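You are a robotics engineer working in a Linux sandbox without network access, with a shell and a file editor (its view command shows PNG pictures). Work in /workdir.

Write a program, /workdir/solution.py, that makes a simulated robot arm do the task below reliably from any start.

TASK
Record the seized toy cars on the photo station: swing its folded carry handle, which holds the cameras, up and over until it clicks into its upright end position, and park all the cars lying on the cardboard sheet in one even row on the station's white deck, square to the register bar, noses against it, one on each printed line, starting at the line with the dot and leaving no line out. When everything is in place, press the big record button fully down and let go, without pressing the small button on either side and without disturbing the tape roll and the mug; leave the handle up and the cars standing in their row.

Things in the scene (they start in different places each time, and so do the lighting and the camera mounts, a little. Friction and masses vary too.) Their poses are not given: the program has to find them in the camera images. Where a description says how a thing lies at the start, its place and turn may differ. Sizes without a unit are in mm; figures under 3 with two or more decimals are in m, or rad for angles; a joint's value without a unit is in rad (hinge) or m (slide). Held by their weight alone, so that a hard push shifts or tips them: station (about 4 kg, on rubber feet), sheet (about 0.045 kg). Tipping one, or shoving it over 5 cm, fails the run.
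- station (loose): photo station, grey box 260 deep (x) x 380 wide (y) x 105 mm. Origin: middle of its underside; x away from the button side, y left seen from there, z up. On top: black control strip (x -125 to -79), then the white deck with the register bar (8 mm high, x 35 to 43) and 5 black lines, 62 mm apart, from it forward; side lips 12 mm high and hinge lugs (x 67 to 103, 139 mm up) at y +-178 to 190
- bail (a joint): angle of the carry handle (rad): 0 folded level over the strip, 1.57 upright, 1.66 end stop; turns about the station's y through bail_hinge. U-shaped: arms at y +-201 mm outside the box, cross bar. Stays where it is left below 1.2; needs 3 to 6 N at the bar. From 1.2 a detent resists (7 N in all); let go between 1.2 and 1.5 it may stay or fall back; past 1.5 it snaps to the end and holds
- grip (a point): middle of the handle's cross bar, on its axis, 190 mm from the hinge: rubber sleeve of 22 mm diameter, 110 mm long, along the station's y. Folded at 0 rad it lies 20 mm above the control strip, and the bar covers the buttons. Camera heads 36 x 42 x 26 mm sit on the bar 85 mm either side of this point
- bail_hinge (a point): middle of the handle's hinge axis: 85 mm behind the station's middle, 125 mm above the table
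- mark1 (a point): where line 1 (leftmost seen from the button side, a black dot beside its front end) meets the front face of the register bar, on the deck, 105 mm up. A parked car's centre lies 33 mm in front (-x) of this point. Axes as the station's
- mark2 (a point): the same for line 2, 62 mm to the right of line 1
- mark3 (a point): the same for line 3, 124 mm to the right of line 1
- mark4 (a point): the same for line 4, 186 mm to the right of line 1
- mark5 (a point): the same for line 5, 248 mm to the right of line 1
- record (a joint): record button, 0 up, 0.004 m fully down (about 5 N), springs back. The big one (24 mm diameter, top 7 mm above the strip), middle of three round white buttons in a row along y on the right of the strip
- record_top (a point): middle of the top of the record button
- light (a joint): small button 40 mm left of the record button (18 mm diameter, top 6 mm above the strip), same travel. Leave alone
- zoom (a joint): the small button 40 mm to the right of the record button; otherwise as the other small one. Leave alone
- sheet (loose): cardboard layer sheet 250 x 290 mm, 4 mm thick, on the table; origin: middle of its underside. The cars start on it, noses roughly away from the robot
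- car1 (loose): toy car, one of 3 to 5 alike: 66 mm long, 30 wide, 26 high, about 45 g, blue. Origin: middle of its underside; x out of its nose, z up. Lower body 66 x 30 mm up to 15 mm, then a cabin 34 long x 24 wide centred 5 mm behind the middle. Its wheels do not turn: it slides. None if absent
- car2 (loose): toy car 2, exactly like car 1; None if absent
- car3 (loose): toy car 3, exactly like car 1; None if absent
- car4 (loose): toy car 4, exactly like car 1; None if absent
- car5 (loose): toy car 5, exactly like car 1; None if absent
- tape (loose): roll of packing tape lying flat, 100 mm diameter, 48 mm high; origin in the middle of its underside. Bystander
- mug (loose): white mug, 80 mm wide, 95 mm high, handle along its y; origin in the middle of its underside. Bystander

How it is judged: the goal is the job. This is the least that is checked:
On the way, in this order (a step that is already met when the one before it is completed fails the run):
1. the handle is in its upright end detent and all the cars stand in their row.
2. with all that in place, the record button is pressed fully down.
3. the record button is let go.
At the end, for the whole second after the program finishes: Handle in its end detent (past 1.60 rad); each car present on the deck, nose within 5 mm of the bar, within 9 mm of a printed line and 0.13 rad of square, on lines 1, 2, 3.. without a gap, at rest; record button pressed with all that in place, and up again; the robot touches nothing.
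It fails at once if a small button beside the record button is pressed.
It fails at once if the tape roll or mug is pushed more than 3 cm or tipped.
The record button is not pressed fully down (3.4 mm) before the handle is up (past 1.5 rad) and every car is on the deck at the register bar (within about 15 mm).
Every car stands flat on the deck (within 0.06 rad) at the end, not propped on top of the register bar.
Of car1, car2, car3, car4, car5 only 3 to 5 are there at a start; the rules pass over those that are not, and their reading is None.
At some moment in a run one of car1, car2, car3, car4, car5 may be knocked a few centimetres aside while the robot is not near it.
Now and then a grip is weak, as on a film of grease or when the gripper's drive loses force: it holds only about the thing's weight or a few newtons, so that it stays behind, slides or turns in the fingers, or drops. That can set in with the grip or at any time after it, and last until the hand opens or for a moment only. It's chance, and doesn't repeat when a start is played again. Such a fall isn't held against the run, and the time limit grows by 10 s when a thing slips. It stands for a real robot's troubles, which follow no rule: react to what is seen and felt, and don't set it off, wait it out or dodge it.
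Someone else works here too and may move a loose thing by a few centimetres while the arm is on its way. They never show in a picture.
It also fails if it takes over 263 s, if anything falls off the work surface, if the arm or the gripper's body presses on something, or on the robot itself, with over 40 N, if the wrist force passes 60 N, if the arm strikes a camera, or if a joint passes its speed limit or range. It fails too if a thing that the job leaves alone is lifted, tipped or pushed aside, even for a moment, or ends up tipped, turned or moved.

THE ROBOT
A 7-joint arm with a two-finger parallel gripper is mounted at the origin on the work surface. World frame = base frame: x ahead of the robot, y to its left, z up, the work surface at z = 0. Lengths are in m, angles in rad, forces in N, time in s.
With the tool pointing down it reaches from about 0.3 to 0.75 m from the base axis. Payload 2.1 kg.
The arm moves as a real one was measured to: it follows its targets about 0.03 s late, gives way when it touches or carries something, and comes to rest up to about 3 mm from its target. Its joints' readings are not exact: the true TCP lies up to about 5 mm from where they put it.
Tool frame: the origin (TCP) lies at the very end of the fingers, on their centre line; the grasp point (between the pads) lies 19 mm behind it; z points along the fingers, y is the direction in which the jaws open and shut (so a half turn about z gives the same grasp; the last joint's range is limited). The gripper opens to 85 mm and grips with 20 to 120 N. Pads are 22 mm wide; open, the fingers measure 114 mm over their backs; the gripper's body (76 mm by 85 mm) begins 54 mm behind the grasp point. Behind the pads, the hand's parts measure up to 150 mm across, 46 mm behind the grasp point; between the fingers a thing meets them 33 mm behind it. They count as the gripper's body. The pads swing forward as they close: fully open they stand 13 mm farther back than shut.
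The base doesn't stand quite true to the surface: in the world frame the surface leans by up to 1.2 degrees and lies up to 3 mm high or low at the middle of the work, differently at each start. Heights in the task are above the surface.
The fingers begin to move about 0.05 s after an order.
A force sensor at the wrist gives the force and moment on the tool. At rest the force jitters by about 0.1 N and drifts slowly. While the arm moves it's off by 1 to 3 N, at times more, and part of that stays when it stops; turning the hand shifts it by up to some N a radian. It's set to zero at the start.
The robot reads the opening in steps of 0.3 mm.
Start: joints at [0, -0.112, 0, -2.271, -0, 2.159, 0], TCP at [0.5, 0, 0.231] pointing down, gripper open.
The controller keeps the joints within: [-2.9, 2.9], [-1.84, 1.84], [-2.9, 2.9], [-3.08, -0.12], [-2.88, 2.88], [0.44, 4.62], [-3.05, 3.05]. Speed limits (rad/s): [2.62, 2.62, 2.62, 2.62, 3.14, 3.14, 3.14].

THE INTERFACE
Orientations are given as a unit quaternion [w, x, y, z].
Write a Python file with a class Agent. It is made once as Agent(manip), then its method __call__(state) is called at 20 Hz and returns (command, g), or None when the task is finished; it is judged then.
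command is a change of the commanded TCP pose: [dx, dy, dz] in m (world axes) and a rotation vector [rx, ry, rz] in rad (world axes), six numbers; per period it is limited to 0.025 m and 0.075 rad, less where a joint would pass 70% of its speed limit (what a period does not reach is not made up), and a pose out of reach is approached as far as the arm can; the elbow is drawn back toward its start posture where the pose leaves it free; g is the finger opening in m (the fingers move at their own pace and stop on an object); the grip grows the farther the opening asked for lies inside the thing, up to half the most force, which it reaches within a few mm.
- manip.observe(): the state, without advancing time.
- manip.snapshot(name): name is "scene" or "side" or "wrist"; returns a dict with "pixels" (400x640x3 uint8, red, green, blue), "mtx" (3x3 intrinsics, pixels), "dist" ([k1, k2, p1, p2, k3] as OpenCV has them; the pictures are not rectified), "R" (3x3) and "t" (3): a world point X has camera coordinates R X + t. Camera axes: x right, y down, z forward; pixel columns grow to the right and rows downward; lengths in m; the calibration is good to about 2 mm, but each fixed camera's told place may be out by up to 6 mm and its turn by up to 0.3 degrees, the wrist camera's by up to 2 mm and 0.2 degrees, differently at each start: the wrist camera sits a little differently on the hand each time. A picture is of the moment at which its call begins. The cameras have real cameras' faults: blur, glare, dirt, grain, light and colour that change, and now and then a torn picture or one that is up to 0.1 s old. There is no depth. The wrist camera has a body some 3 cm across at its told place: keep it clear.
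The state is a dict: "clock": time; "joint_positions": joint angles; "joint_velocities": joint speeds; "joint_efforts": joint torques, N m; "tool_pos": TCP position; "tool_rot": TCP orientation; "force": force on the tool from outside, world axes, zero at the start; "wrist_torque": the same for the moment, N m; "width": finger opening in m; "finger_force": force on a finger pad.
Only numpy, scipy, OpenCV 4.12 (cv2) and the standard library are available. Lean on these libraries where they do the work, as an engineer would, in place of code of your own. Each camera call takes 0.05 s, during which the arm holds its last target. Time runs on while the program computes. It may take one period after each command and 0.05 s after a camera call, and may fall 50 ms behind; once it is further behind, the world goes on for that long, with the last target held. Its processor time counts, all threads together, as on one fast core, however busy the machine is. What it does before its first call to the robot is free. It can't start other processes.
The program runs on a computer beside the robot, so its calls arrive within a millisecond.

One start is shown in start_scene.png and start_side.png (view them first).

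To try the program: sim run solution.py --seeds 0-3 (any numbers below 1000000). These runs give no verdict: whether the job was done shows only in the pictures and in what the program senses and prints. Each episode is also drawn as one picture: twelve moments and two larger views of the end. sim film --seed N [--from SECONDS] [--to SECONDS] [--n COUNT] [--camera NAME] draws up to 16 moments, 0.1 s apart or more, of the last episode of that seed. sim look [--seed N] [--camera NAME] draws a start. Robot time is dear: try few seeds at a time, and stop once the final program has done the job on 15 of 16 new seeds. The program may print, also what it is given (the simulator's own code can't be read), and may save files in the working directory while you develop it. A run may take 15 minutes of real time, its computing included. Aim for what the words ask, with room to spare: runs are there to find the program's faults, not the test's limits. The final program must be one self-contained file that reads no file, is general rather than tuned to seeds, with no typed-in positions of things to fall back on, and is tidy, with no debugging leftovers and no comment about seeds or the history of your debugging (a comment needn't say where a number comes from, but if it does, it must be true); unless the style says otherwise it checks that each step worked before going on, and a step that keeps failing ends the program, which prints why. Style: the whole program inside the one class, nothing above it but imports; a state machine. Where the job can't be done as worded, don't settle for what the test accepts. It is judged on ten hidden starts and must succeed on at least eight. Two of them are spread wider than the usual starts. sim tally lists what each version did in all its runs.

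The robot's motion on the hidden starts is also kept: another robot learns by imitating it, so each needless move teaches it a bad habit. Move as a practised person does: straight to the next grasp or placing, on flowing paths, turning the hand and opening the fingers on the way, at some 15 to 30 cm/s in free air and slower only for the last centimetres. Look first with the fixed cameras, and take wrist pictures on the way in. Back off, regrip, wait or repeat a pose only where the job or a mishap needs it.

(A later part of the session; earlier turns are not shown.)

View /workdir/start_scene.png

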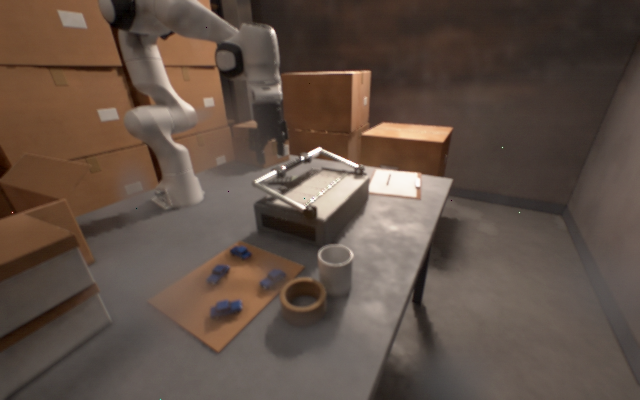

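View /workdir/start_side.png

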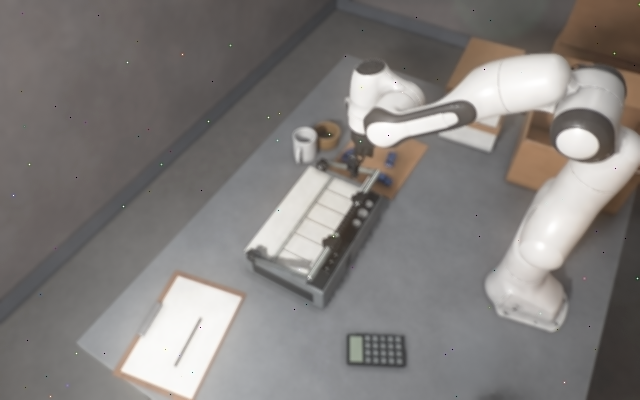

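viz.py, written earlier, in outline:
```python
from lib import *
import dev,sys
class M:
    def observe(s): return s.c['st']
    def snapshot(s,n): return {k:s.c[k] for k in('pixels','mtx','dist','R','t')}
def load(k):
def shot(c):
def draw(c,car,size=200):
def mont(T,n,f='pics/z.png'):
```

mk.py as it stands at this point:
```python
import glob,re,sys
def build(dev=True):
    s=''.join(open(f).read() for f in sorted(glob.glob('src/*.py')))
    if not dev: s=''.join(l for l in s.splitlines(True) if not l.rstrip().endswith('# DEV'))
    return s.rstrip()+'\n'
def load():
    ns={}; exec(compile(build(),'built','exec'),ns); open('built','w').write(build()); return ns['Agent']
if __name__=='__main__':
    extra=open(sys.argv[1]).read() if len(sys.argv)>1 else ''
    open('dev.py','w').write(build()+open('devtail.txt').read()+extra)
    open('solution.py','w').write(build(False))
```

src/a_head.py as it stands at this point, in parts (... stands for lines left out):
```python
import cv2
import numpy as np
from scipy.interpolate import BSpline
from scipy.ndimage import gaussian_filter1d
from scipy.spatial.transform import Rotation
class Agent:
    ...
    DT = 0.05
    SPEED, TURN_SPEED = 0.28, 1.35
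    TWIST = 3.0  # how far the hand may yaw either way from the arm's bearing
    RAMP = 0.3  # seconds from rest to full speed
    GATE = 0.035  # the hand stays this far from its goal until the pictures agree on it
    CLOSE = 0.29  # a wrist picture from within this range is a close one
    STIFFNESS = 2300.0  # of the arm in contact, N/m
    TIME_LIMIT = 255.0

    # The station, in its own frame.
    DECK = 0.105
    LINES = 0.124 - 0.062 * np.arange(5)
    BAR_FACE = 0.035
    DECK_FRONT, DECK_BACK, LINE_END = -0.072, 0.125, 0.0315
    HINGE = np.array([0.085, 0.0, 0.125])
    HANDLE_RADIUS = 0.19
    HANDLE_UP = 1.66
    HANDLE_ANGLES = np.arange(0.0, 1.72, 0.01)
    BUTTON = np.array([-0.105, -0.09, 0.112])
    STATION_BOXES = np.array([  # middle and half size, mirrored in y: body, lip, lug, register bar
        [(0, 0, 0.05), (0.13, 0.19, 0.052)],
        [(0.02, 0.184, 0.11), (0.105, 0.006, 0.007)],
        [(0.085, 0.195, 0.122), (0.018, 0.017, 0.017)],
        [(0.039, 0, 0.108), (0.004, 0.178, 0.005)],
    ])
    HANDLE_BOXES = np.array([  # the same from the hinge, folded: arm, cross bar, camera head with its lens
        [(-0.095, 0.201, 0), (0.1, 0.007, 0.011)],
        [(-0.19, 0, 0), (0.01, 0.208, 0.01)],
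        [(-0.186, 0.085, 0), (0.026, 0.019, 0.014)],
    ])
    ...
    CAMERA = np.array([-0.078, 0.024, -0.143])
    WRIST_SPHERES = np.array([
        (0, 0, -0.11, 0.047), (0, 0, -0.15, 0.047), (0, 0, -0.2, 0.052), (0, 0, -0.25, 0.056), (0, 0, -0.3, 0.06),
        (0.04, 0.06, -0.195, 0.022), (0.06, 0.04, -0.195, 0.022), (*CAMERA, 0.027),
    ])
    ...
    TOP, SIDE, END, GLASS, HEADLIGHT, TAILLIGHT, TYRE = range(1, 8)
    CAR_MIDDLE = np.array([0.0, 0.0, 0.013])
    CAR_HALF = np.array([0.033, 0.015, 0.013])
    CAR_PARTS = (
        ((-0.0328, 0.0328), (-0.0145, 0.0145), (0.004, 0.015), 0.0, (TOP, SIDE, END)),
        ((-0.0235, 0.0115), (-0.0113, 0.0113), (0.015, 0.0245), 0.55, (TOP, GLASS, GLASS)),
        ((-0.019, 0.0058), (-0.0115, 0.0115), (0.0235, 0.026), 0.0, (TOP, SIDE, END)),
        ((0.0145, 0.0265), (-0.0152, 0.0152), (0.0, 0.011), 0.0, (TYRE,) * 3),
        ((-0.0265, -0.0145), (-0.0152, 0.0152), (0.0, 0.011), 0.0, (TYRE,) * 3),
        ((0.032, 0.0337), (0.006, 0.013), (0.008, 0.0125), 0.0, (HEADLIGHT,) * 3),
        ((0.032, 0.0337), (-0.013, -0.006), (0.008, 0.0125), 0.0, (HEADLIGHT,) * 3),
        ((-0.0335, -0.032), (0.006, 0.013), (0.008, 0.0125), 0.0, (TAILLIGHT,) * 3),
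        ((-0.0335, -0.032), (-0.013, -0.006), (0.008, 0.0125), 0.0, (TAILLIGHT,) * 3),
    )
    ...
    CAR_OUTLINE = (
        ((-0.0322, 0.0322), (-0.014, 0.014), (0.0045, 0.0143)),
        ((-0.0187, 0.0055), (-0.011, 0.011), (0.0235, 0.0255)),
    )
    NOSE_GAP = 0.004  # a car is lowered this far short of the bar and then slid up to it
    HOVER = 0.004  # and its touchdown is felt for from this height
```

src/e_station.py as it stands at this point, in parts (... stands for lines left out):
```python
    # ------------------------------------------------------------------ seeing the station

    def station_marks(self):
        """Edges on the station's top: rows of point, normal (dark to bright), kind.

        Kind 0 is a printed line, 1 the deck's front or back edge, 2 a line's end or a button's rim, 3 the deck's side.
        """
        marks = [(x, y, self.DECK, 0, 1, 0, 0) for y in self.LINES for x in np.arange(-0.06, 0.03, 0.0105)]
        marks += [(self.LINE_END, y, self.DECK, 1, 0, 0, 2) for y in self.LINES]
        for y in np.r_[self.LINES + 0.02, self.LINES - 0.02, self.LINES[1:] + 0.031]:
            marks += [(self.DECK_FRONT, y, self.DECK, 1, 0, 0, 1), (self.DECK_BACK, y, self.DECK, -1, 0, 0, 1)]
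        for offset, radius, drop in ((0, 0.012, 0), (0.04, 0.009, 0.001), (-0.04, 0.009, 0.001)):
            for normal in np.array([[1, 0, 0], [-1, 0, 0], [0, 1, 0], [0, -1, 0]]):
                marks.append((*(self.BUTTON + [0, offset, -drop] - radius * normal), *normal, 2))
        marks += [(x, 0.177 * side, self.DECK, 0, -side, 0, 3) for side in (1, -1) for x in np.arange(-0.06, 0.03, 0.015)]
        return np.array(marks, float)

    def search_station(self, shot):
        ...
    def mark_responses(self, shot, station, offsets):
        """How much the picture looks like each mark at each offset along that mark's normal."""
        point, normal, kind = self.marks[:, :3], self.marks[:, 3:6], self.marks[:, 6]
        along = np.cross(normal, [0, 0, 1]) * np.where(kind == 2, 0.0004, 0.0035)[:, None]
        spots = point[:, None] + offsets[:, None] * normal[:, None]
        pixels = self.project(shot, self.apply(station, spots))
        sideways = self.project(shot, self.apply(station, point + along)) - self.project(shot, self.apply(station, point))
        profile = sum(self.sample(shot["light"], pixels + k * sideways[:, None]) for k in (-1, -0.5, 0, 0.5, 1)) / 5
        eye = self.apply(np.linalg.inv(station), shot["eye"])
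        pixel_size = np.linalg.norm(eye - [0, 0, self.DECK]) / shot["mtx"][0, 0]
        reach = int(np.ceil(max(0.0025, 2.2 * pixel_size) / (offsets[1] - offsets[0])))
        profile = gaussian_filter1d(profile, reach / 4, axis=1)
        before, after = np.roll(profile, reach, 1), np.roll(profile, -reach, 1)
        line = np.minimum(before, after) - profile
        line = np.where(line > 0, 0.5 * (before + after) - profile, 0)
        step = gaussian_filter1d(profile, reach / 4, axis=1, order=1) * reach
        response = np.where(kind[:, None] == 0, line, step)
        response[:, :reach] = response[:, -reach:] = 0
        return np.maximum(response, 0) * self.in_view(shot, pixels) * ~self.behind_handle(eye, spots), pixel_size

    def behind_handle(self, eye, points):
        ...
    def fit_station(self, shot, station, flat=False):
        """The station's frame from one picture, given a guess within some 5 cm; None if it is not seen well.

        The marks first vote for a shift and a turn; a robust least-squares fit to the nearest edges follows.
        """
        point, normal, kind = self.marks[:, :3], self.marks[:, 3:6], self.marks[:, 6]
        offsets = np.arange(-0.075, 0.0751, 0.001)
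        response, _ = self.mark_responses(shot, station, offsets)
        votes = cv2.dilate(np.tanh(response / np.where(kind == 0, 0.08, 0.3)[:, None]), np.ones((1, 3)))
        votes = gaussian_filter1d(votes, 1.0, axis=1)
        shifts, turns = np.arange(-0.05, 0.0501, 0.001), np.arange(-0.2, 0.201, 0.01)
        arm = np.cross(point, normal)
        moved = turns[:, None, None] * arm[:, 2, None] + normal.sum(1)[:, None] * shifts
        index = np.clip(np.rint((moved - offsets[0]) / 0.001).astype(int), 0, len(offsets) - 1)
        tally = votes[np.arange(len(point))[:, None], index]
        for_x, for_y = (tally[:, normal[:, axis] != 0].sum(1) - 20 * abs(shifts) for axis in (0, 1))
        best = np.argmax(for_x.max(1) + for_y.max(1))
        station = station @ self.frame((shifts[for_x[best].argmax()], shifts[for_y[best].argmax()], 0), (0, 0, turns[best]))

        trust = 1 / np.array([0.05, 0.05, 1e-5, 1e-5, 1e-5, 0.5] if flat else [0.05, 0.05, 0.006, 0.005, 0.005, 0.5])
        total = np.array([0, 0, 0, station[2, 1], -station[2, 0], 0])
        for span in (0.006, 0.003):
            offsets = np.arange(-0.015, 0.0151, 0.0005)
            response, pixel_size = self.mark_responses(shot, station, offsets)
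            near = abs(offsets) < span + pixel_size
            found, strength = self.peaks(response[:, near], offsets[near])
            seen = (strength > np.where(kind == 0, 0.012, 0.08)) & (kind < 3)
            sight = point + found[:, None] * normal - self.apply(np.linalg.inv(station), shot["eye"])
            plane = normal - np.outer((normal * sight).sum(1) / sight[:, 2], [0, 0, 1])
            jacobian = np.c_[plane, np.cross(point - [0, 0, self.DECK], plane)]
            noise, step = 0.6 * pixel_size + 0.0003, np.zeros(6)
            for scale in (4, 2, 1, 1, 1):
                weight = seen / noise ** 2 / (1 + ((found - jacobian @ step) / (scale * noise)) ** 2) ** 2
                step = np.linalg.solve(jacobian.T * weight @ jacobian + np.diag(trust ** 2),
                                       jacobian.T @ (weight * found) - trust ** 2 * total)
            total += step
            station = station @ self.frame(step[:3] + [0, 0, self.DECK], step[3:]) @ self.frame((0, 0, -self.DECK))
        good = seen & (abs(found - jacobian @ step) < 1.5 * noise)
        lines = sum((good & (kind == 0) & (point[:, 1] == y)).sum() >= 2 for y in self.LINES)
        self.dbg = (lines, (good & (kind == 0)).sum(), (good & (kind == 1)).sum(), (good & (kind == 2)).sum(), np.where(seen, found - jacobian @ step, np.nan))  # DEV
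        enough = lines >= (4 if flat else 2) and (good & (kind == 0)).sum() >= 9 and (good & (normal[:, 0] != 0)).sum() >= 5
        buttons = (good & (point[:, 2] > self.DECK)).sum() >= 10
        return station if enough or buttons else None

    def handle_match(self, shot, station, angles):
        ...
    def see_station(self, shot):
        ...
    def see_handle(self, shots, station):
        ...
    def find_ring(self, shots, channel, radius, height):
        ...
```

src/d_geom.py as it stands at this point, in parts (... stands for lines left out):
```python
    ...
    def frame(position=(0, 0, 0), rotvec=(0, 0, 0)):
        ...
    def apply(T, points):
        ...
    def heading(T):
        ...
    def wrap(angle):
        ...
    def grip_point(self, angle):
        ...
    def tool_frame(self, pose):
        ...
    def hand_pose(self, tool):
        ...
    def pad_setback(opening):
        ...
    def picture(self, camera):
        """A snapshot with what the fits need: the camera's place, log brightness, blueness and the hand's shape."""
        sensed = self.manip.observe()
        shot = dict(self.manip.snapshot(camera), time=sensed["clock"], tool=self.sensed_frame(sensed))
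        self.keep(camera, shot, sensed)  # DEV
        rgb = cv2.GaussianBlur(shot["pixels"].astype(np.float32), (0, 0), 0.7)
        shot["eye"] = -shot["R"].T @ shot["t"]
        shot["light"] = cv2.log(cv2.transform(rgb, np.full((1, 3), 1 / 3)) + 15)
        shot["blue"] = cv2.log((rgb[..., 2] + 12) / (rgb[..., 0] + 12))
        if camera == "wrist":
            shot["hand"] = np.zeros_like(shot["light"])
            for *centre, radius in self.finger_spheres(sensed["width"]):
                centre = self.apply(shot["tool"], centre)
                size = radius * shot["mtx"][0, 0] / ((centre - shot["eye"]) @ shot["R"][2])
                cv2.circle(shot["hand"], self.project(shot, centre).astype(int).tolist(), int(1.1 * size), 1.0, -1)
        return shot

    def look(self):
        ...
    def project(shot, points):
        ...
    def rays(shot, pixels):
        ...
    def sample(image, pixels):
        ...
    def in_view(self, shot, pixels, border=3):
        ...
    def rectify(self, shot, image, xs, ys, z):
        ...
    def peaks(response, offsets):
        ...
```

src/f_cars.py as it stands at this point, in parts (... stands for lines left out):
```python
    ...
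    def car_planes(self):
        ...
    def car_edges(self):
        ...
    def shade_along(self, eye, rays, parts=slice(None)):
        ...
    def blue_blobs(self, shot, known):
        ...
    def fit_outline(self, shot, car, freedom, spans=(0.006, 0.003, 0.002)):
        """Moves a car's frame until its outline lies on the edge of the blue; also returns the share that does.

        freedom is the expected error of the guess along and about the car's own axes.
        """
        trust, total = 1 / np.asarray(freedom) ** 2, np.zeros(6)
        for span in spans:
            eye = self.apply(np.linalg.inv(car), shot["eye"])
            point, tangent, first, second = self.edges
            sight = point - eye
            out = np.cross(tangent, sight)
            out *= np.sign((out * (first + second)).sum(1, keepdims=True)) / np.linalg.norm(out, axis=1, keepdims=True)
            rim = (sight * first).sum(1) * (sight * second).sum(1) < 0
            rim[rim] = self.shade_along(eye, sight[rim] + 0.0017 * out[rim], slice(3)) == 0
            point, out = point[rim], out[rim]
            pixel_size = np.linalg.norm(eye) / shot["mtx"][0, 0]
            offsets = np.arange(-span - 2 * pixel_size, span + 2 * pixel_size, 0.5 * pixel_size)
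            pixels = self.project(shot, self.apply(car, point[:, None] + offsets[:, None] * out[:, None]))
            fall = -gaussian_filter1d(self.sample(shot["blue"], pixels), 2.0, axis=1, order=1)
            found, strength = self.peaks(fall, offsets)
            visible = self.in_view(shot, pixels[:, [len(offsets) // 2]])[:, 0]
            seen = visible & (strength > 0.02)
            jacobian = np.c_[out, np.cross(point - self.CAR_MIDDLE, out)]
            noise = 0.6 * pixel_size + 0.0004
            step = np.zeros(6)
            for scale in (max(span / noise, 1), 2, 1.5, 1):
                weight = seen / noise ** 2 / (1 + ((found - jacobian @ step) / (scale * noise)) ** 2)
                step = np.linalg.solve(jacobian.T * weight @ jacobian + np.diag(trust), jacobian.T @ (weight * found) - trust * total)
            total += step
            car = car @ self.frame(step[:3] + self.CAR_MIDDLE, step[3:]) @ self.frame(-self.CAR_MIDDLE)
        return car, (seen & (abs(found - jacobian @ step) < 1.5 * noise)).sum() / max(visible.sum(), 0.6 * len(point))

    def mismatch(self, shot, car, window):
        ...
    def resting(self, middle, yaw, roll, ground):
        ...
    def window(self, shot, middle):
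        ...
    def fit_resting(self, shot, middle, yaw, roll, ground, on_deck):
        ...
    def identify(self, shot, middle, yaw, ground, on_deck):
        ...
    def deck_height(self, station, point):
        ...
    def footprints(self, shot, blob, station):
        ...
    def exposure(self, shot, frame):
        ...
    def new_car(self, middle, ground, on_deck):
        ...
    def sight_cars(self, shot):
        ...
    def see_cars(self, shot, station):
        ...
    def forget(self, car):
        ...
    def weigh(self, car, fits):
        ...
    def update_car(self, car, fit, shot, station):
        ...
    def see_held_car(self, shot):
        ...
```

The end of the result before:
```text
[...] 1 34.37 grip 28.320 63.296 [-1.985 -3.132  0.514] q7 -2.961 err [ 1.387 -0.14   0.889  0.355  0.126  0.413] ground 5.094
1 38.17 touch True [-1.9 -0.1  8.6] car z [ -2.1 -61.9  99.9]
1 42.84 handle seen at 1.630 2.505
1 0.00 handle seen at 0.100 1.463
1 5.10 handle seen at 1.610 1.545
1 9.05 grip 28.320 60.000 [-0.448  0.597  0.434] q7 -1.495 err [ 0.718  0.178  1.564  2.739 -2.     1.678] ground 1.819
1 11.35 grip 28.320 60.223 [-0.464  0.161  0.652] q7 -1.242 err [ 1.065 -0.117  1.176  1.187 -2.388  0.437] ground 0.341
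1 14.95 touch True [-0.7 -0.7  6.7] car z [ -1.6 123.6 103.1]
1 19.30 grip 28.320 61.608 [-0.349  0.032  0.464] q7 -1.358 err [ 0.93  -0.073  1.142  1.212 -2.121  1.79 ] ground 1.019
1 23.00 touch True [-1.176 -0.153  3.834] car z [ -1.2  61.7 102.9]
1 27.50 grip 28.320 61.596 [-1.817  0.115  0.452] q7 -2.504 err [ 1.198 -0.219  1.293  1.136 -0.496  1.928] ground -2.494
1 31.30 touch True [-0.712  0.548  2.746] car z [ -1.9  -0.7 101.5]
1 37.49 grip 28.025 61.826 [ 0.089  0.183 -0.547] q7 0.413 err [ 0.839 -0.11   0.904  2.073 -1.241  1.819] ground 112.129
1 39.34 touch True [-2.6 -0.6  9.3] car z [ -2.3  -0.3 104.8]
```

```bash
cd /workdir; python3 viz.py 1 13.1 28.6 44 46.9 47.5 49.0 50.6 54.2 58.3; cp pics/z.png pics/z2.png; python3 - <<'E'
from viz import *
T=[]
for k,ts in((2,(13.3,37,39.9,42.5,49.9)),(3,(9.6,10.4,33.5,44.6))):
    log,pics=load(k); T+=[overlay(min([c for c in pics if c['name']=='wrist'],key=lambda c:abs(c['time']-t))) for t in ts]
mont(T,3)
E
awk '$2>8.9 && $2<11.5' runs/3.txt | cut -c1-200
```

View /workdir/pics/z2.png

View /workdir/pics/z.png

```text
1 9.05 grip 28.320 60.000 [-0.448  0.597  0.434] q7 -1.495 err [ 0.718  0.178  1.564  2.739 -2.     1.678] ground 1.819
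1 9.05 -> carry
1 9.05 plan (0 0) slack 2.000 len 0.658 rooms [6.7 4.4] goal [ 0.591  0.33   0.12  -0.004 -0.105 -0.07 ]
2 9.40 look None (( [ 503.3 -313.8    5.1] 1.828 0 0.886 1.981 S None) ( [ 548.5 -204.8   10.8] 0.781 0 0.889 1.207 S None)) 2
1 9.55 -> find_dropped
1 9.75 plan (0 0) slack 79.588 len 0.010 rooms [ 95.6 104.2] goal [ 0.463 -0.145  0.112  0.067 -0.071  0.75 ]
2 9.90 look None (( [ 500.9 -311.6   11.3] 1.810 0 0.980 1.981 - None) ( [ 548.2 -205.1   12.3] 0.772 0 0.957 1.207 S None) ( [ 468.5 -140.4   13.1] 0.647 0 1.000 1.206 - None)) 3
2 10.00 look None (( [ 500.9 -311.2   11. ] 1.812 0 0.941 1.981 S None) ( [ 548.5 -205.    11.1] 0.771 0 0.891 1.207 S None) ( [ 468.4 -140.5   13.3] 0.646 0 1.000 1.206 S None)) 3
1 10.00 -> choose
1 10.00 -> reach_car
1 10.00 plan (0 0) slack 3.998 len 0.108 rooms [103.9  14.3] goal [ 0.468 -0.141  0.004  0.06  -0.08   0.646]
2 10.00 look None (( [ 500.9 -311.2   10.7] 1.811 0 0.961 1.981 S None) ( [ 547.6 -205.2   12.7] 0.770 0 0.957 1.207 S None) (T [ 468.4 -140.3   12.4] 0.648 0 0.981 1.206 S None)) 3
2 10.25 look None (( [ 500.6 -311.5    9.8] 1.806 0 0.981 1.981 S None) ( [ 547.8 -205.1   12.6] 0.773 0 1.000 1.207 S None) (T [ 468.2 -140.5   13.3] 0.650 0 1.000 1.206 S None)) 3
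1 11.10 -> grip_car
1 11.35 grip 28.320 60.223 [-0.464  0.161  0.652] q7 -1.242 err [ 1.065 -0.117  1.176  1.187 -2.388  0.437] ground 0.341
1 11.35 -> carry
1 11.35 plan (0 0) slack 1.499 len 0.655 rooms [7.2 4.4] goal [ 0.592  0.33   0.12  -0.005 -0.104 -0.07 ]
```

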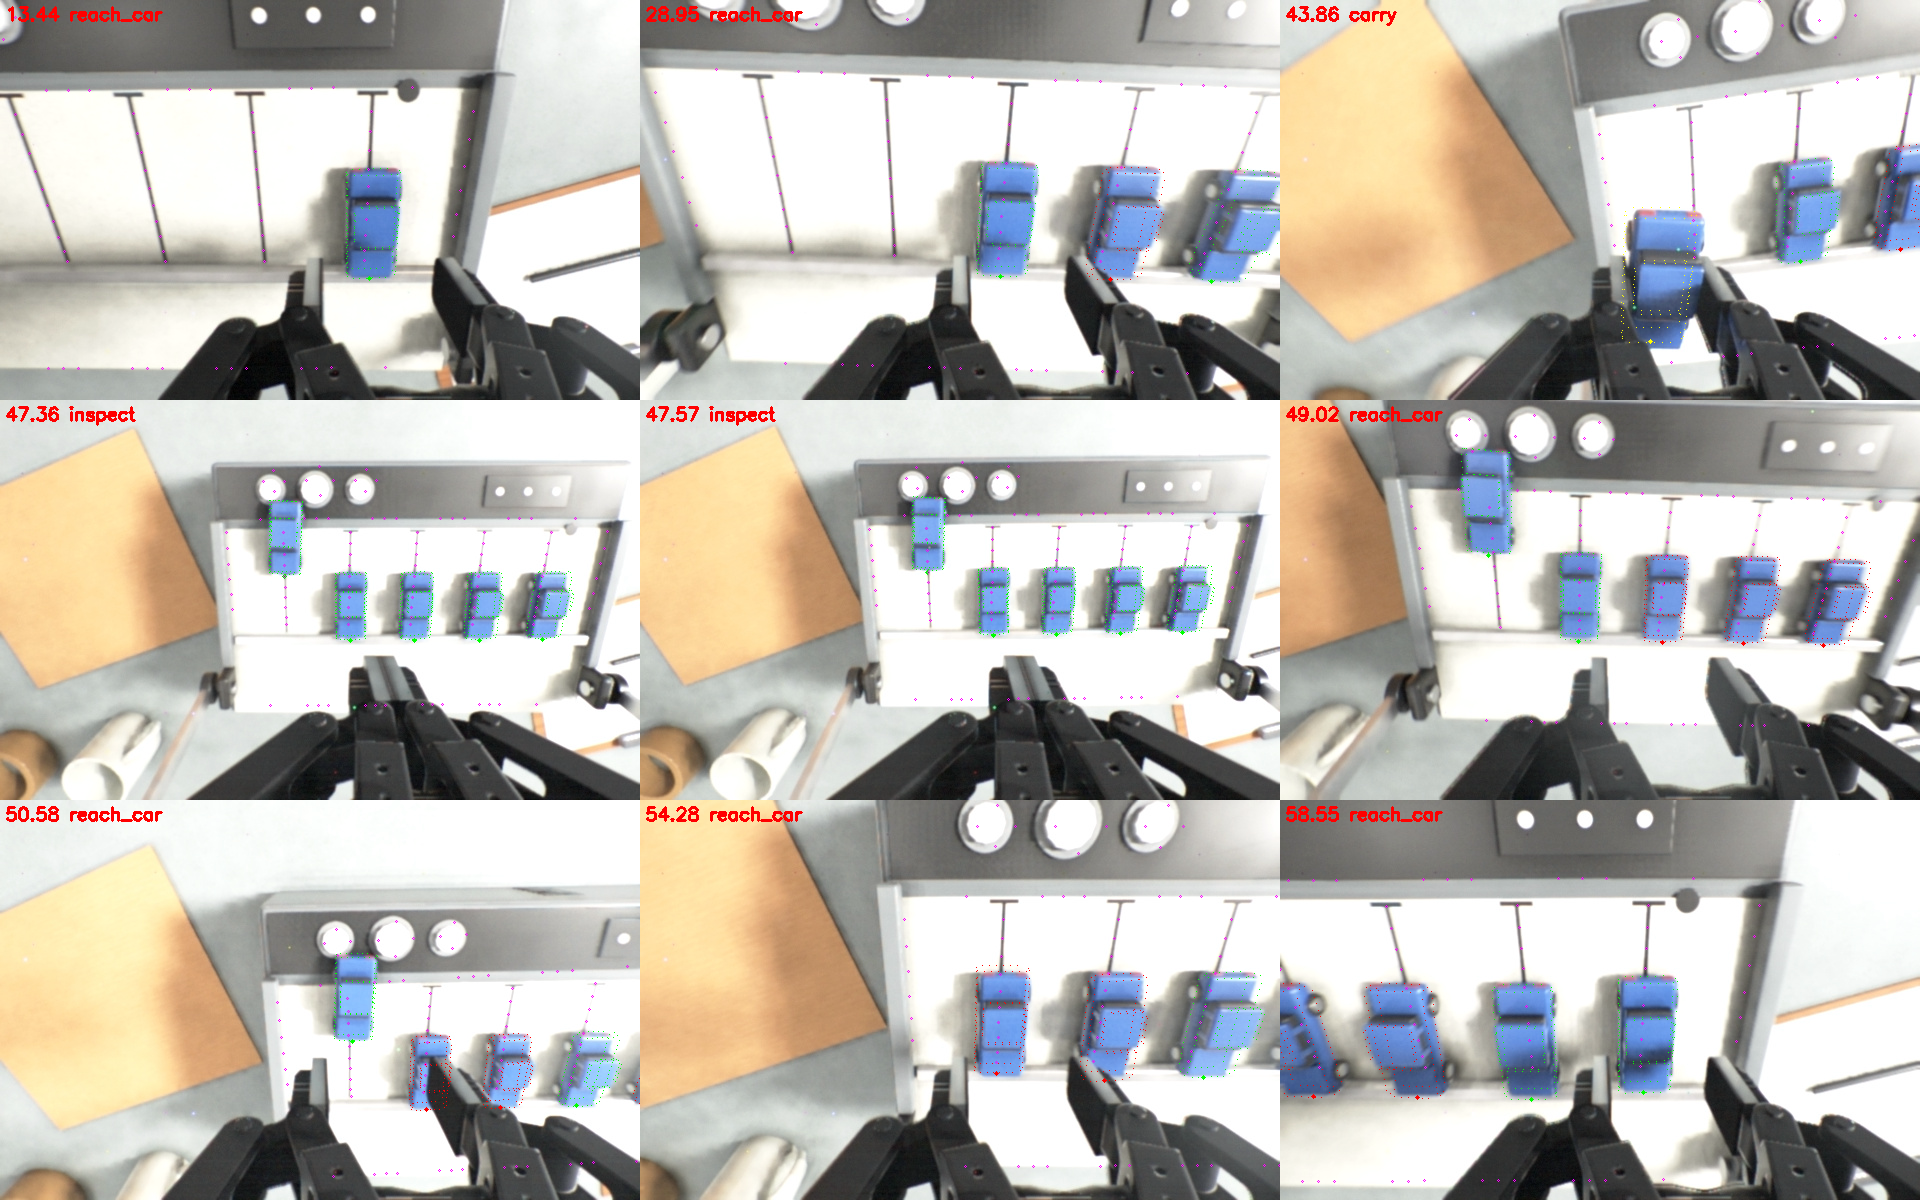

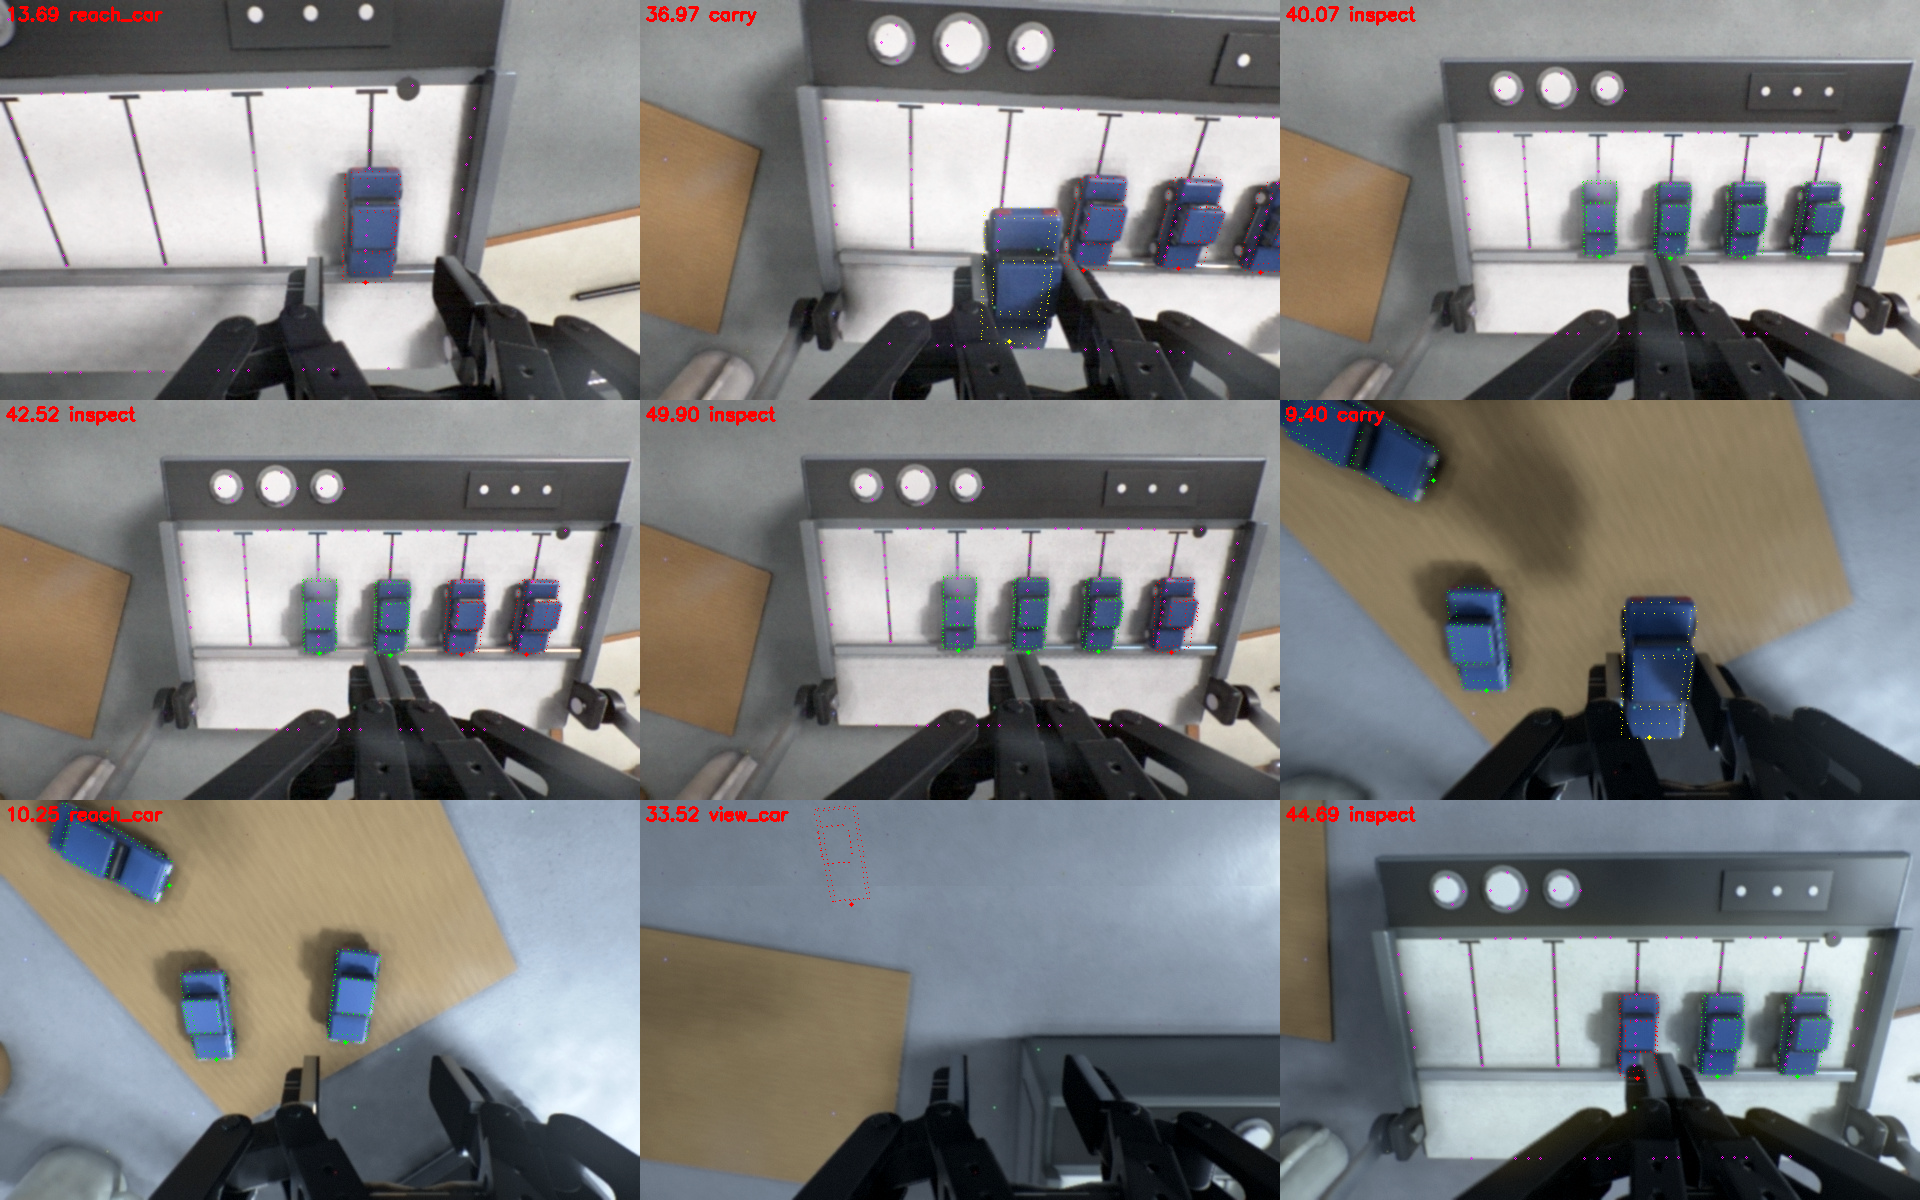

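```bash
cd /workdir; cat > t10.py <<'E'
from viz import *
import warnings; warnings.simplefilter('ignore')
a.handle=1.66; a.handle_up=True; M_=a.marks; T=[]
for k in range(4):
    log,pics=load(k); R=[];Z=[]
    P=[c for c in pics if c.get('station') is not None and c['time']>6]
    for c in P[::max(len(P)//30,1)]:
        s=shot(c); W=a.fit_station(s,c['station'])
        if W is None: continue
        off=np.arange(-.015,.0151,.0005); r,_=a.mark_responses(s,W,off); n=abs(off)<.006; f,st=a.peaks(r[:,n],off[n]); R.append(np.where(st>np.where(M_[:,6]==0,.012,.08),f,np.nan)); Z.append(np.r_[W[:3,3],W[2,0],W[2,1]])
    R=np.array(R)*1e3; m=np.nanmedian(R,0)
    print(k,'front',np.nanmedian(R[:,(M_[:,6]==1)&(M_[:,3]>0)]).round(2),'back',np.nanmedian(R[:,(M_[:,6]==1)&(M_[:,3]<0)]).round(2),'end',np.nanmedian(R[:,(M_[:,6]==2)&(M_[:,2]<.106)]).round(2),'side',np.nanmedian(R[:,M_[:,6]==3]).round(2),'btn',m[M_[:,2]>.106],np.mean(Z,0)*1e3,np.std(Z,0)*1e3)
    c=[c for c in P if c['state']=='inspect'][0]; W=c['station']
    im=rect(c,W[:3,3],W[:3,:3],np.arange(.14,-.14,-.0003),np.arange(.05,-.2,-.0003),.105)
    for x in(35,43,-72,125,-79,-125,-31): cv2.line(im,(420,int((140-x)/.3)),(470,int((140-x)/.3)),(255,0,0))
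    T.append(im)
mont(T,2)
E
python3 t10.py
```

View /workdir/pics/z.png

```text
0 front 0.0 back 0.12 end 2.48 side -1.68 btn [-0.12 -1.98 -4.29  0.15 -0.   -1.51 -4.25  1.01 -0.05 -2.3  -4.16 -0.8 ] [528.23 256.66   4.38  -1.61   1.2 ] [1.06 1.01 1.29 2.07 1.97]
1 front -0.02 back -0.14 end -0.93 side -0.67 btn [-0.02 -2.39 -3.2  -2.72 -0.33 -2.4  -4.16 -0.71 -1.12 -2.25 -2.74 -0.91] [552.7  243.74   8.33   0.35   2.98] [3.95 2.55 1.07 1.61 2.46]
2 front 0.02 back 0.12 end 0.29 side -1.12 btn [-4.53 -0.44 -4.41  0.06 -4.31 -1.57 -4.46  0.99 -4.82 -2.04 -4.51 -0.51] [553.15 182.76   7.69  -1.21   1.75] [2.02 1.14 2.05 1.74 1.86]
3 front -0.01 back -0.39 end -0.21 side 0.32 btn [-4.74 -1.05 -4.23  0.18 -4.36 -0.94 -4.73  1.41 -4.84 -1.82 -3.92 -1.2 ] [584.55 207.82   7.     0.31   3.77] [2.28 1.34 1.33 1.39 3.28]
```

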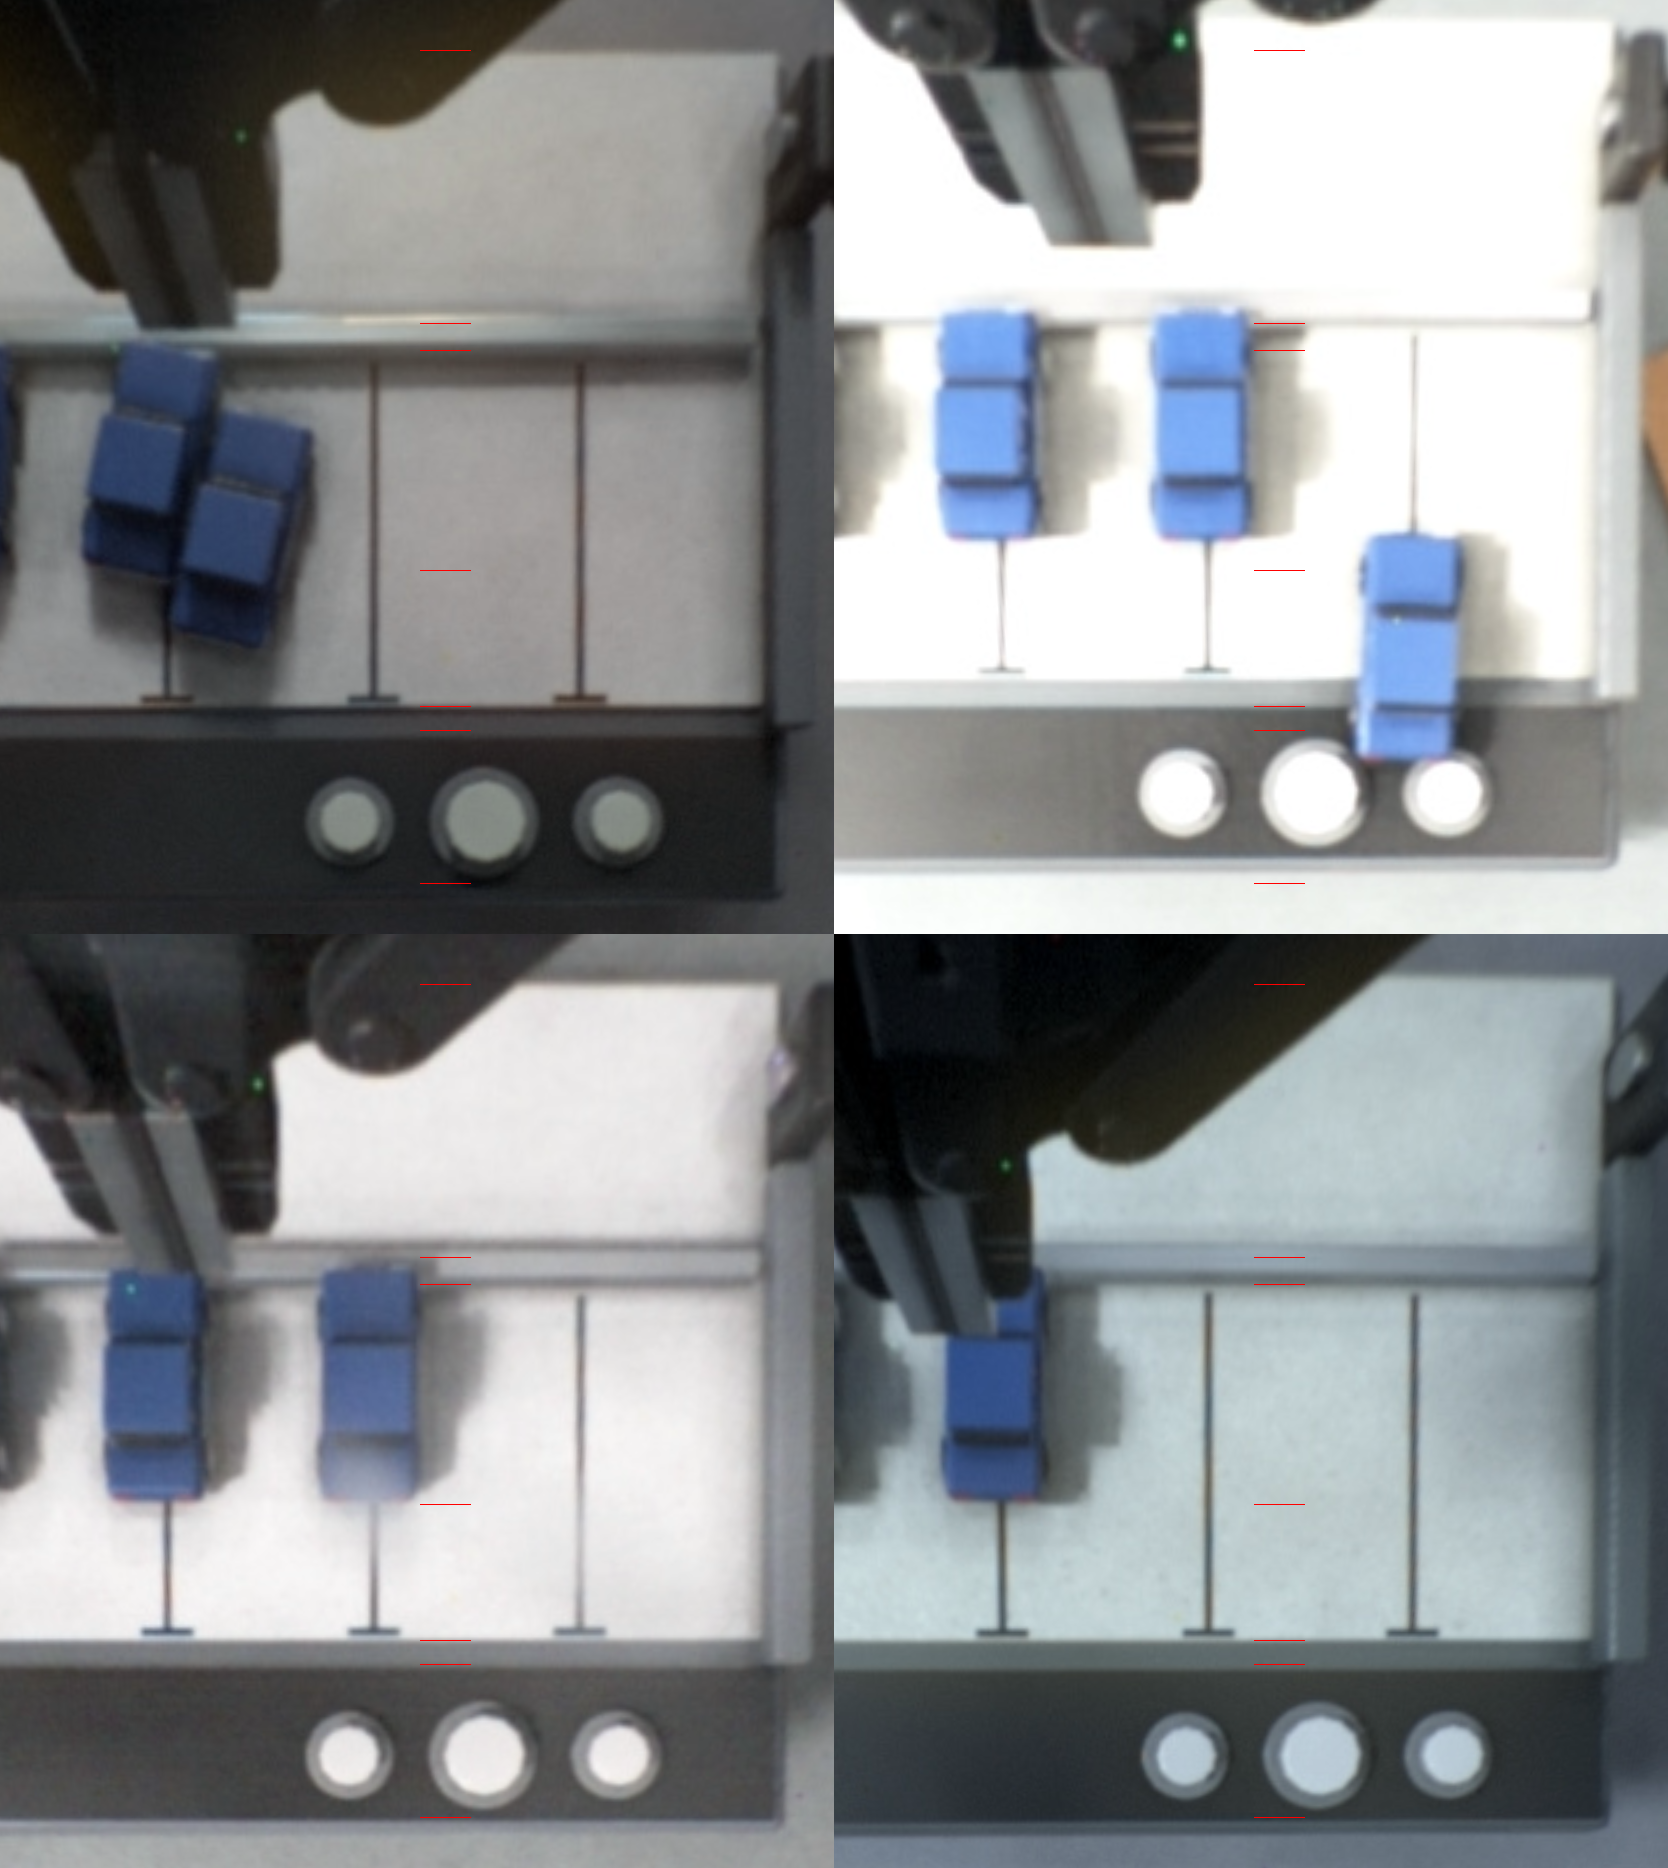

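```bash
cd /workdir; python3 - <<'E'
s=open('src/a_head.py').read()
s=s.replace("DECK_FRONT, DECK_BACK, LINE_END = -0.072, 0.125, 0.0315","STRIP_EDGE, DECK_FRONT, LINE_END, DECK_BACK = -0.079, -0.0713, 0.032, 0.1257").replace("-0.105, -0.09, 0.112","-0.1055, -0.095, 0.112")
open('src/a_head.py','w').write(s)
s=open('src/e_station.py').read()
s=s.replace('''            marks += [(self.DECK_FRONT, y, self.DECK, 1, 0, 0, 1), (self.DECK_BACK, y, self.DECK, -1, 0, 0, 1)]
''','''            marks += [(self.DECK_FRONT, y, self.DECK, 1, 0, 0, 1), (self.DECK_BACK, y, self.DECK, -1, 0, 0, 1),
                      (self.STRIP_EDGE, y, self.DECK, 1, 0, 0, 3)]
''').replace("3 the deck's side.","3 an edge that only votes.")
s=s.replace('''        step = gaussian_filter1d(profile, reach / 4, axis=1, order=1) * reach
''','''        linear = np.exp(profile)
        step = gaussian_filter1d(linear, reach / 4, axis=1, order=1) * reach / np.percentile(linear, 85)
''').replace("np.where(kind == 0, 0.08, 0.3)","np.where(kind == 0, 0.08, 0.2)").replace("np.where(kind == 0, 0.012, 0.08)","np.where(kind == 0, 0.012, 0.05)")
open('src/e_station.py','w').write(s)
s=open('src/d_geom.py').read()
s=s.replace('''        if camera == "wrist":''','''        shot["warm"] = cv2.transform(rgb, np.array([self.WARM]))
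        if camera == "wrist":''')
open('src/d_geom.py','w').write(s)
s=open('src/f_cars.py').read()
s=s.replace('''            fall = -gaussian_filter1d(self.sample(shot["blue"], pixels), 2.0, axis=1, order=1)
            found, strength = self.peaks(fall, offsets)
''','''            found, strength = self.peaks(self.edge(shot, pixels), offsets)
''').replace("0.0017 * out[rim], slice(3))","0.0017 * out[rim], slice(5))")
s+='''    WARM = (1.0, 0.3, -0.6)
    MIX = (1.0, 0.0, 1.0)
    def edge(self, shot, pixels):
        fall = -gaussian_filter1d(self.sample(shot["blue"], pixels), 2.0, axis=1, order=1)
        warm = self.sample(shot["warm"], pixels)
        rise = gaussian_filter1d(warm, 1.5, axis=1, order=1) / (np.maximum(warm, 0) * self.MIX[2] + (1 - self.MIX[2]) * np.median(warm.max(1)) + 40)
        return self.MIX[0] * fall + self.MIX[1] * rise

'''
open('src/f_cars.py','w').write(s)
E
python3 mk.py; sed -i 's/,.012,.08)/,.012,.05)/' t10.py; python3 t10.py; cat > t11.py <<'E'
from viz import *
import warnings; warnings.simplefilter('ignore')
a.handle=1.66; a.handle_up=True; rng=np.random.default_rng(0)
D=[];S=[]
for k,tmax in ((0,50),(1,46),(2,60),(3,32)):
    log,pics=load(k); d=[];sh=[]
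    for c in pics:
        if c['name']!='wrist' or 'cars' not in c or not(c['time']<tmax or c['time']>76 and k==0 or k==3 and c['time']>40 or k==1 and c['time']>54 and c['state']=='inspect'): continue
        s=shot(c)
        if c.get('station') is not None and c['time']>6:
            W=a.fit_station(s,c['station']); a.station=W
            if W is not None:
              for x in c['cars']:
                if x['slot'] is not None:
                    F=W@a.frame((.002,a.LINES[x['slot']],.105))
                    if a.exposure(s,F)>.9 and (c['held'] is None or np.linalg.norm(a.project(s,F[:3,3])-[380,280])>110): d.append((s,W,F,x['slot']))
        for x in c['cars']:
            if not x['on_deck'] and x['seen']==c['time'] and x['range']<.29 and x['share']>.8: sh.append((s,x))
    D.append(d);S.append(sh)
def ev():
  for d,sh in zip(D,S):
    E=[]
    for s,W,F,slot in d:
        m=a.apply(F,a.CAR_MIDDLE); f=a.fit_resting(s,m+np.r_[rng.normal(0,.0015,2),0],a.heading(F)+rng.normal(0,.04),0,F[2,3],True)
        p=np.linalg.inv(F)@f['frame']; g,_=a.fit_outline(s,f['frame'],(.02,.02,.02,1e-5,1e-5,.5),(.002,.002))
        E.append((p[0,3]*1e3,p[1,3]*1e3,a.heading(p)*100,f['share'],(g[2,3]-F[2,3])*1e3))
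    E=np.array(E); Z=[]
    for s,x in sh:
        f=a.fit_resting(s,x['middle'],x['yaw'],0,x['ground'],False); Z.append((f['ground']*1e3,f['share'],x['range']))
    Z=np.array(Z); q=lambda v:np.percentile(v,[5,50,95])
    print('  ',len(E),'dx',q(E[:,0]),'dy',q(E[:,1]),'yaw',q(E[:,2]),'sh',q(E[:,3]),'dz',np.median(E[:,4]).round(1),'| z',q(Z[:,0]),q(Z[:,1])[:2])
if __name__=='__main__':
  np.set_printoptions(precision=1)
  for mix in((1,0,1),(0,1,1),(0,1,0),(0,1,.5),(.5,1,0),(.3,1,.3)):
    a.MIX=mix; print(mix); ev()
E
python3 t11.py
```

```text
0 front 0.05 back 0.22 end 3.14 side -1.53 btn [0.25 0.74 0.55 0.13 0.08 0.8  0.3  0.17 0.12 0.23 0.38 0.11] [527.84 256.61   4.26  -1.95   1.24] [1.25 1.02 1.25 2.46 1.94]
1 front -0.01 back -0.06 end -1.79 side -0.65 btn [-1.22 -3.4   0.5  -3.87 -2.97 -3.4   0.49 -3.09 -2.06 -3.56  1.15 -5.13] [556.04 243.42   8.22   0.58   3.32] [0.8  0.67 0.91 2.47 2.1 ]
2 front 0.05 back 0.24 end 0.28 side -0.16 btn [ 0.27  0.99  0.67  0.3   0.12  1.12  0.56  0.23  0.16  0.83  0.6  -0.26] [552.89 182.82   7.96  -1.57   2.02] [1.32 1.02 1.12 1.88 1.73]
3 front 0.01 back -0.27 end -0.07 side -0.88 btn [ 0.32  1.3   0.86 -0.16  0.15  1.36  0.08  0.2   0.43  1.05  1.35 -1.  ] [584.31 207.82   6.89   0.76   3.69] [1.54 1.36 1.25 1.65 3.48]
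(1, 0, 1)
   41 dx [-3.3 -1.2  0.2] dy [-5.1 -2.5 -1.2] yaw [-6.4 -3.2  1.2] sh [0.5 0.7 0.8] dz -14.8 | z [ 1.4  5.5 10.2] [0.8 0.9]
   26 dx [-3.3 -0.1  3.3] dy [0.6 2.1 4.1] yaw [-5.1  2.7  7.5] sh [0.5 0.6 0.7] dz -9.0 | z [-0.3  4.  11.5] [0.8 0.9]
   98 dx [-1.7 -0.5  1.2] dy [-0.1  0.9  2. ] yaw [-4.3  0.2  6.1] sh [0.5 0.6 0.8] dz -16.5 | z [-2.4  6.3 12.4] [0.8 0.9]
   15 dx [-1.1 -0.   1.1] dy [-1.   1.6  4.3] yaw [-2.1  2.3  5.1] sh [0.6 0.7 0.9] dz -7.9 | z [-8.8 -1.   3.2] [0.9 1. ]
(0, 1, 1)
   41 dx [-4.4 -1.6 -0.5] dy [-6.  -3.8 -1.4] yaw [-7.8 -4.7 -1. ] sh [0.6 0.8 0.9] dz -8.6 | z [-8.5 -2.8  3.5] [0.7 0.9]
   26 dx [-3.  -0.2  3.5] dy [-0.5  1.3  4.4] yaw [0.4 3.7 8.6] sh [0.5 0.6 0.8] dz -8.1 | z [-9.5 -2.3  6.1] [0.7 0.9]
   98 dx [-1.3 -0.4  0.3] dy [-1.3  0.9  1.6] yaw [-2.3  0.3  5.5] sh [0.5 0.7 1. ] dz -8.6 | z [-13.7   0.    7.9] [0.8 0.9]
   15 dx [-1.5 -0.5  0.5] dy [-1.2  0.8  3.8] yaw [-2.5  2.   3.9] sh [0.6 0.7 0.9] dz -6.3 | z [-22.3  -8.   -3.5] [0.8 0.9]
(0, 1, 0)
   41 dx [-3.8 -1.9 -0.1] dy [-5.7 -3.4 -1.3] yaw [-7.2 -4.5 -2. ] sh [0.6 0.8 0.8] dz -3.6 | z [-0.3  4.5 13.6] [0.7 0.9]
   26 dx [-3.  -0.4  2.7] dy [-0.1  1.4  3.4] yaw [0.6 2.4 5.5] sh [0.6 0.7 0.9] dz -4.1 | z [ 0.8  4.4 11.2] [0.7 0.9]
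   98 dx [-1.2 -0.4  1.1] dy [0.  1.2 1.8] yaw [-1.9 -0.3  3.5] sh [0.6 0.8 1. ] dz -3.4 | z [-4.9  5.8 16.7] [0.7 0.9]
   15 dx [-1.6 -0.4  0.7] dy [-0.6  1.7  3.8] yaw [-2.1  0.4  3.2] sh [0.7 0.8 0.9] dz -1.0 | z [-11.6  -1.4   2.5] [0.8 0.9]
(0, 1, 0.5)
   41 dx [-4.3 -1.8 -0.4] dy [-5.7 -3.6 -1.3] yaw [-6.6 -4.5 -1.8] sh [0.6 0.8 0.9] dz -5.8 | z [-3.7  1.2  7.2] [0.7 0.9]
   26 dx [-2.9 -0.3  3. ] dy [-0.2  1.6  3.9] yaw [-0.4  4.3  8.2] sh [0.5 0.7 0.8] dz -6.4 | z [-2.3  1.9  9. ] [0.7 0.9]
   98 dx [-1.2 -0.3  1. ] dy [-0.6  1.3  1.8] yaw [-1.8  0.1  5.7] sh [0.6 0.7 1. ] dz -5.3 | z [-6.4  3.7 14. ] [0.8 0.9]
   15 dx [-1.5 -0.5  0.6] dy [-0.9  1.6  4. ] yaw [-2.   0.9  3.5] sh [0.7 0.7 0.9] dz -2.5 | z [-14.3  -3.5  -0.1] [0.8 0.9]
(0.5, 1, 0)
   41 dx [-4.  -1.7  0.1] dy [-5.5 -2.8 -1.3] yaw [-8.2 -4.3 -0.7] sh [0.7 0.8 0.9] dz -6.8 | z [ 0.7  4.  10.5] [0.7 0.9]
   26 dx [-3.1 -0.3  2.8] dy [0.4 2.1 4.6] yaw [-2.5  3.1  6.9] sh [0.5 0.7 0.8] dz -7.1 | z [ 0.5  4.7 10.5] [0.7 0.9]
   98 dx [-1.3 -0.4  0.2] dy [-0.   1.5  2. ] yaw [-2.   0.3  5.1] sh [0.6 0.8 1. ] dz -7.5 | z [-1.6  5.4 12.6] [0.8 0.9]
   15 dx [-1.4 -0.3  1. ] dy [-0.8  1.7  4.4] yaw [-2.   0.9  3.1] sh [0.7 0.8 0.9] dz -4.4 | z [-10.8  -1.3   2.1] [0.8 1. ]
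(0.3, 1, 0.3)
   41 dx [-4.2 -1.7 -0.1] dy [-5.6 -3.1 -1.3] yaw [-6.8 -4.4 -1.1] sh [0.6 0.8 0.9] dz -6.4 | z [-1.2  2.6  9.2] [0.7 0.9]
   26 dx [-3.1 -0.3  2.9] dy [0.3 1.8 4.6] yaw [-1.8  3.3  6.5] sh [0.5 0.6 0.8] dz -7.3 | z [-0.8  3.7  9.8] [0.7 0.9]
   98 dx [-1.3 -0.4  0.2] dy [-0.3  1.4  1.9] yaw [-1.9  0.3  5.1] sh [0.6 0.8 1. ] dz -7.0 | z [-2.8  4.5 12. ] [0.8 0.9]
   15 dx [-1.5 -0.4  1. ] dy [-0.8  1.6  4.4] yaw [-1.9  1.   3.5] sh [0.7 0.8 0.9] dz -4.7 | z [-12.1  -2.2   1.3] [0.8 0.9]
```

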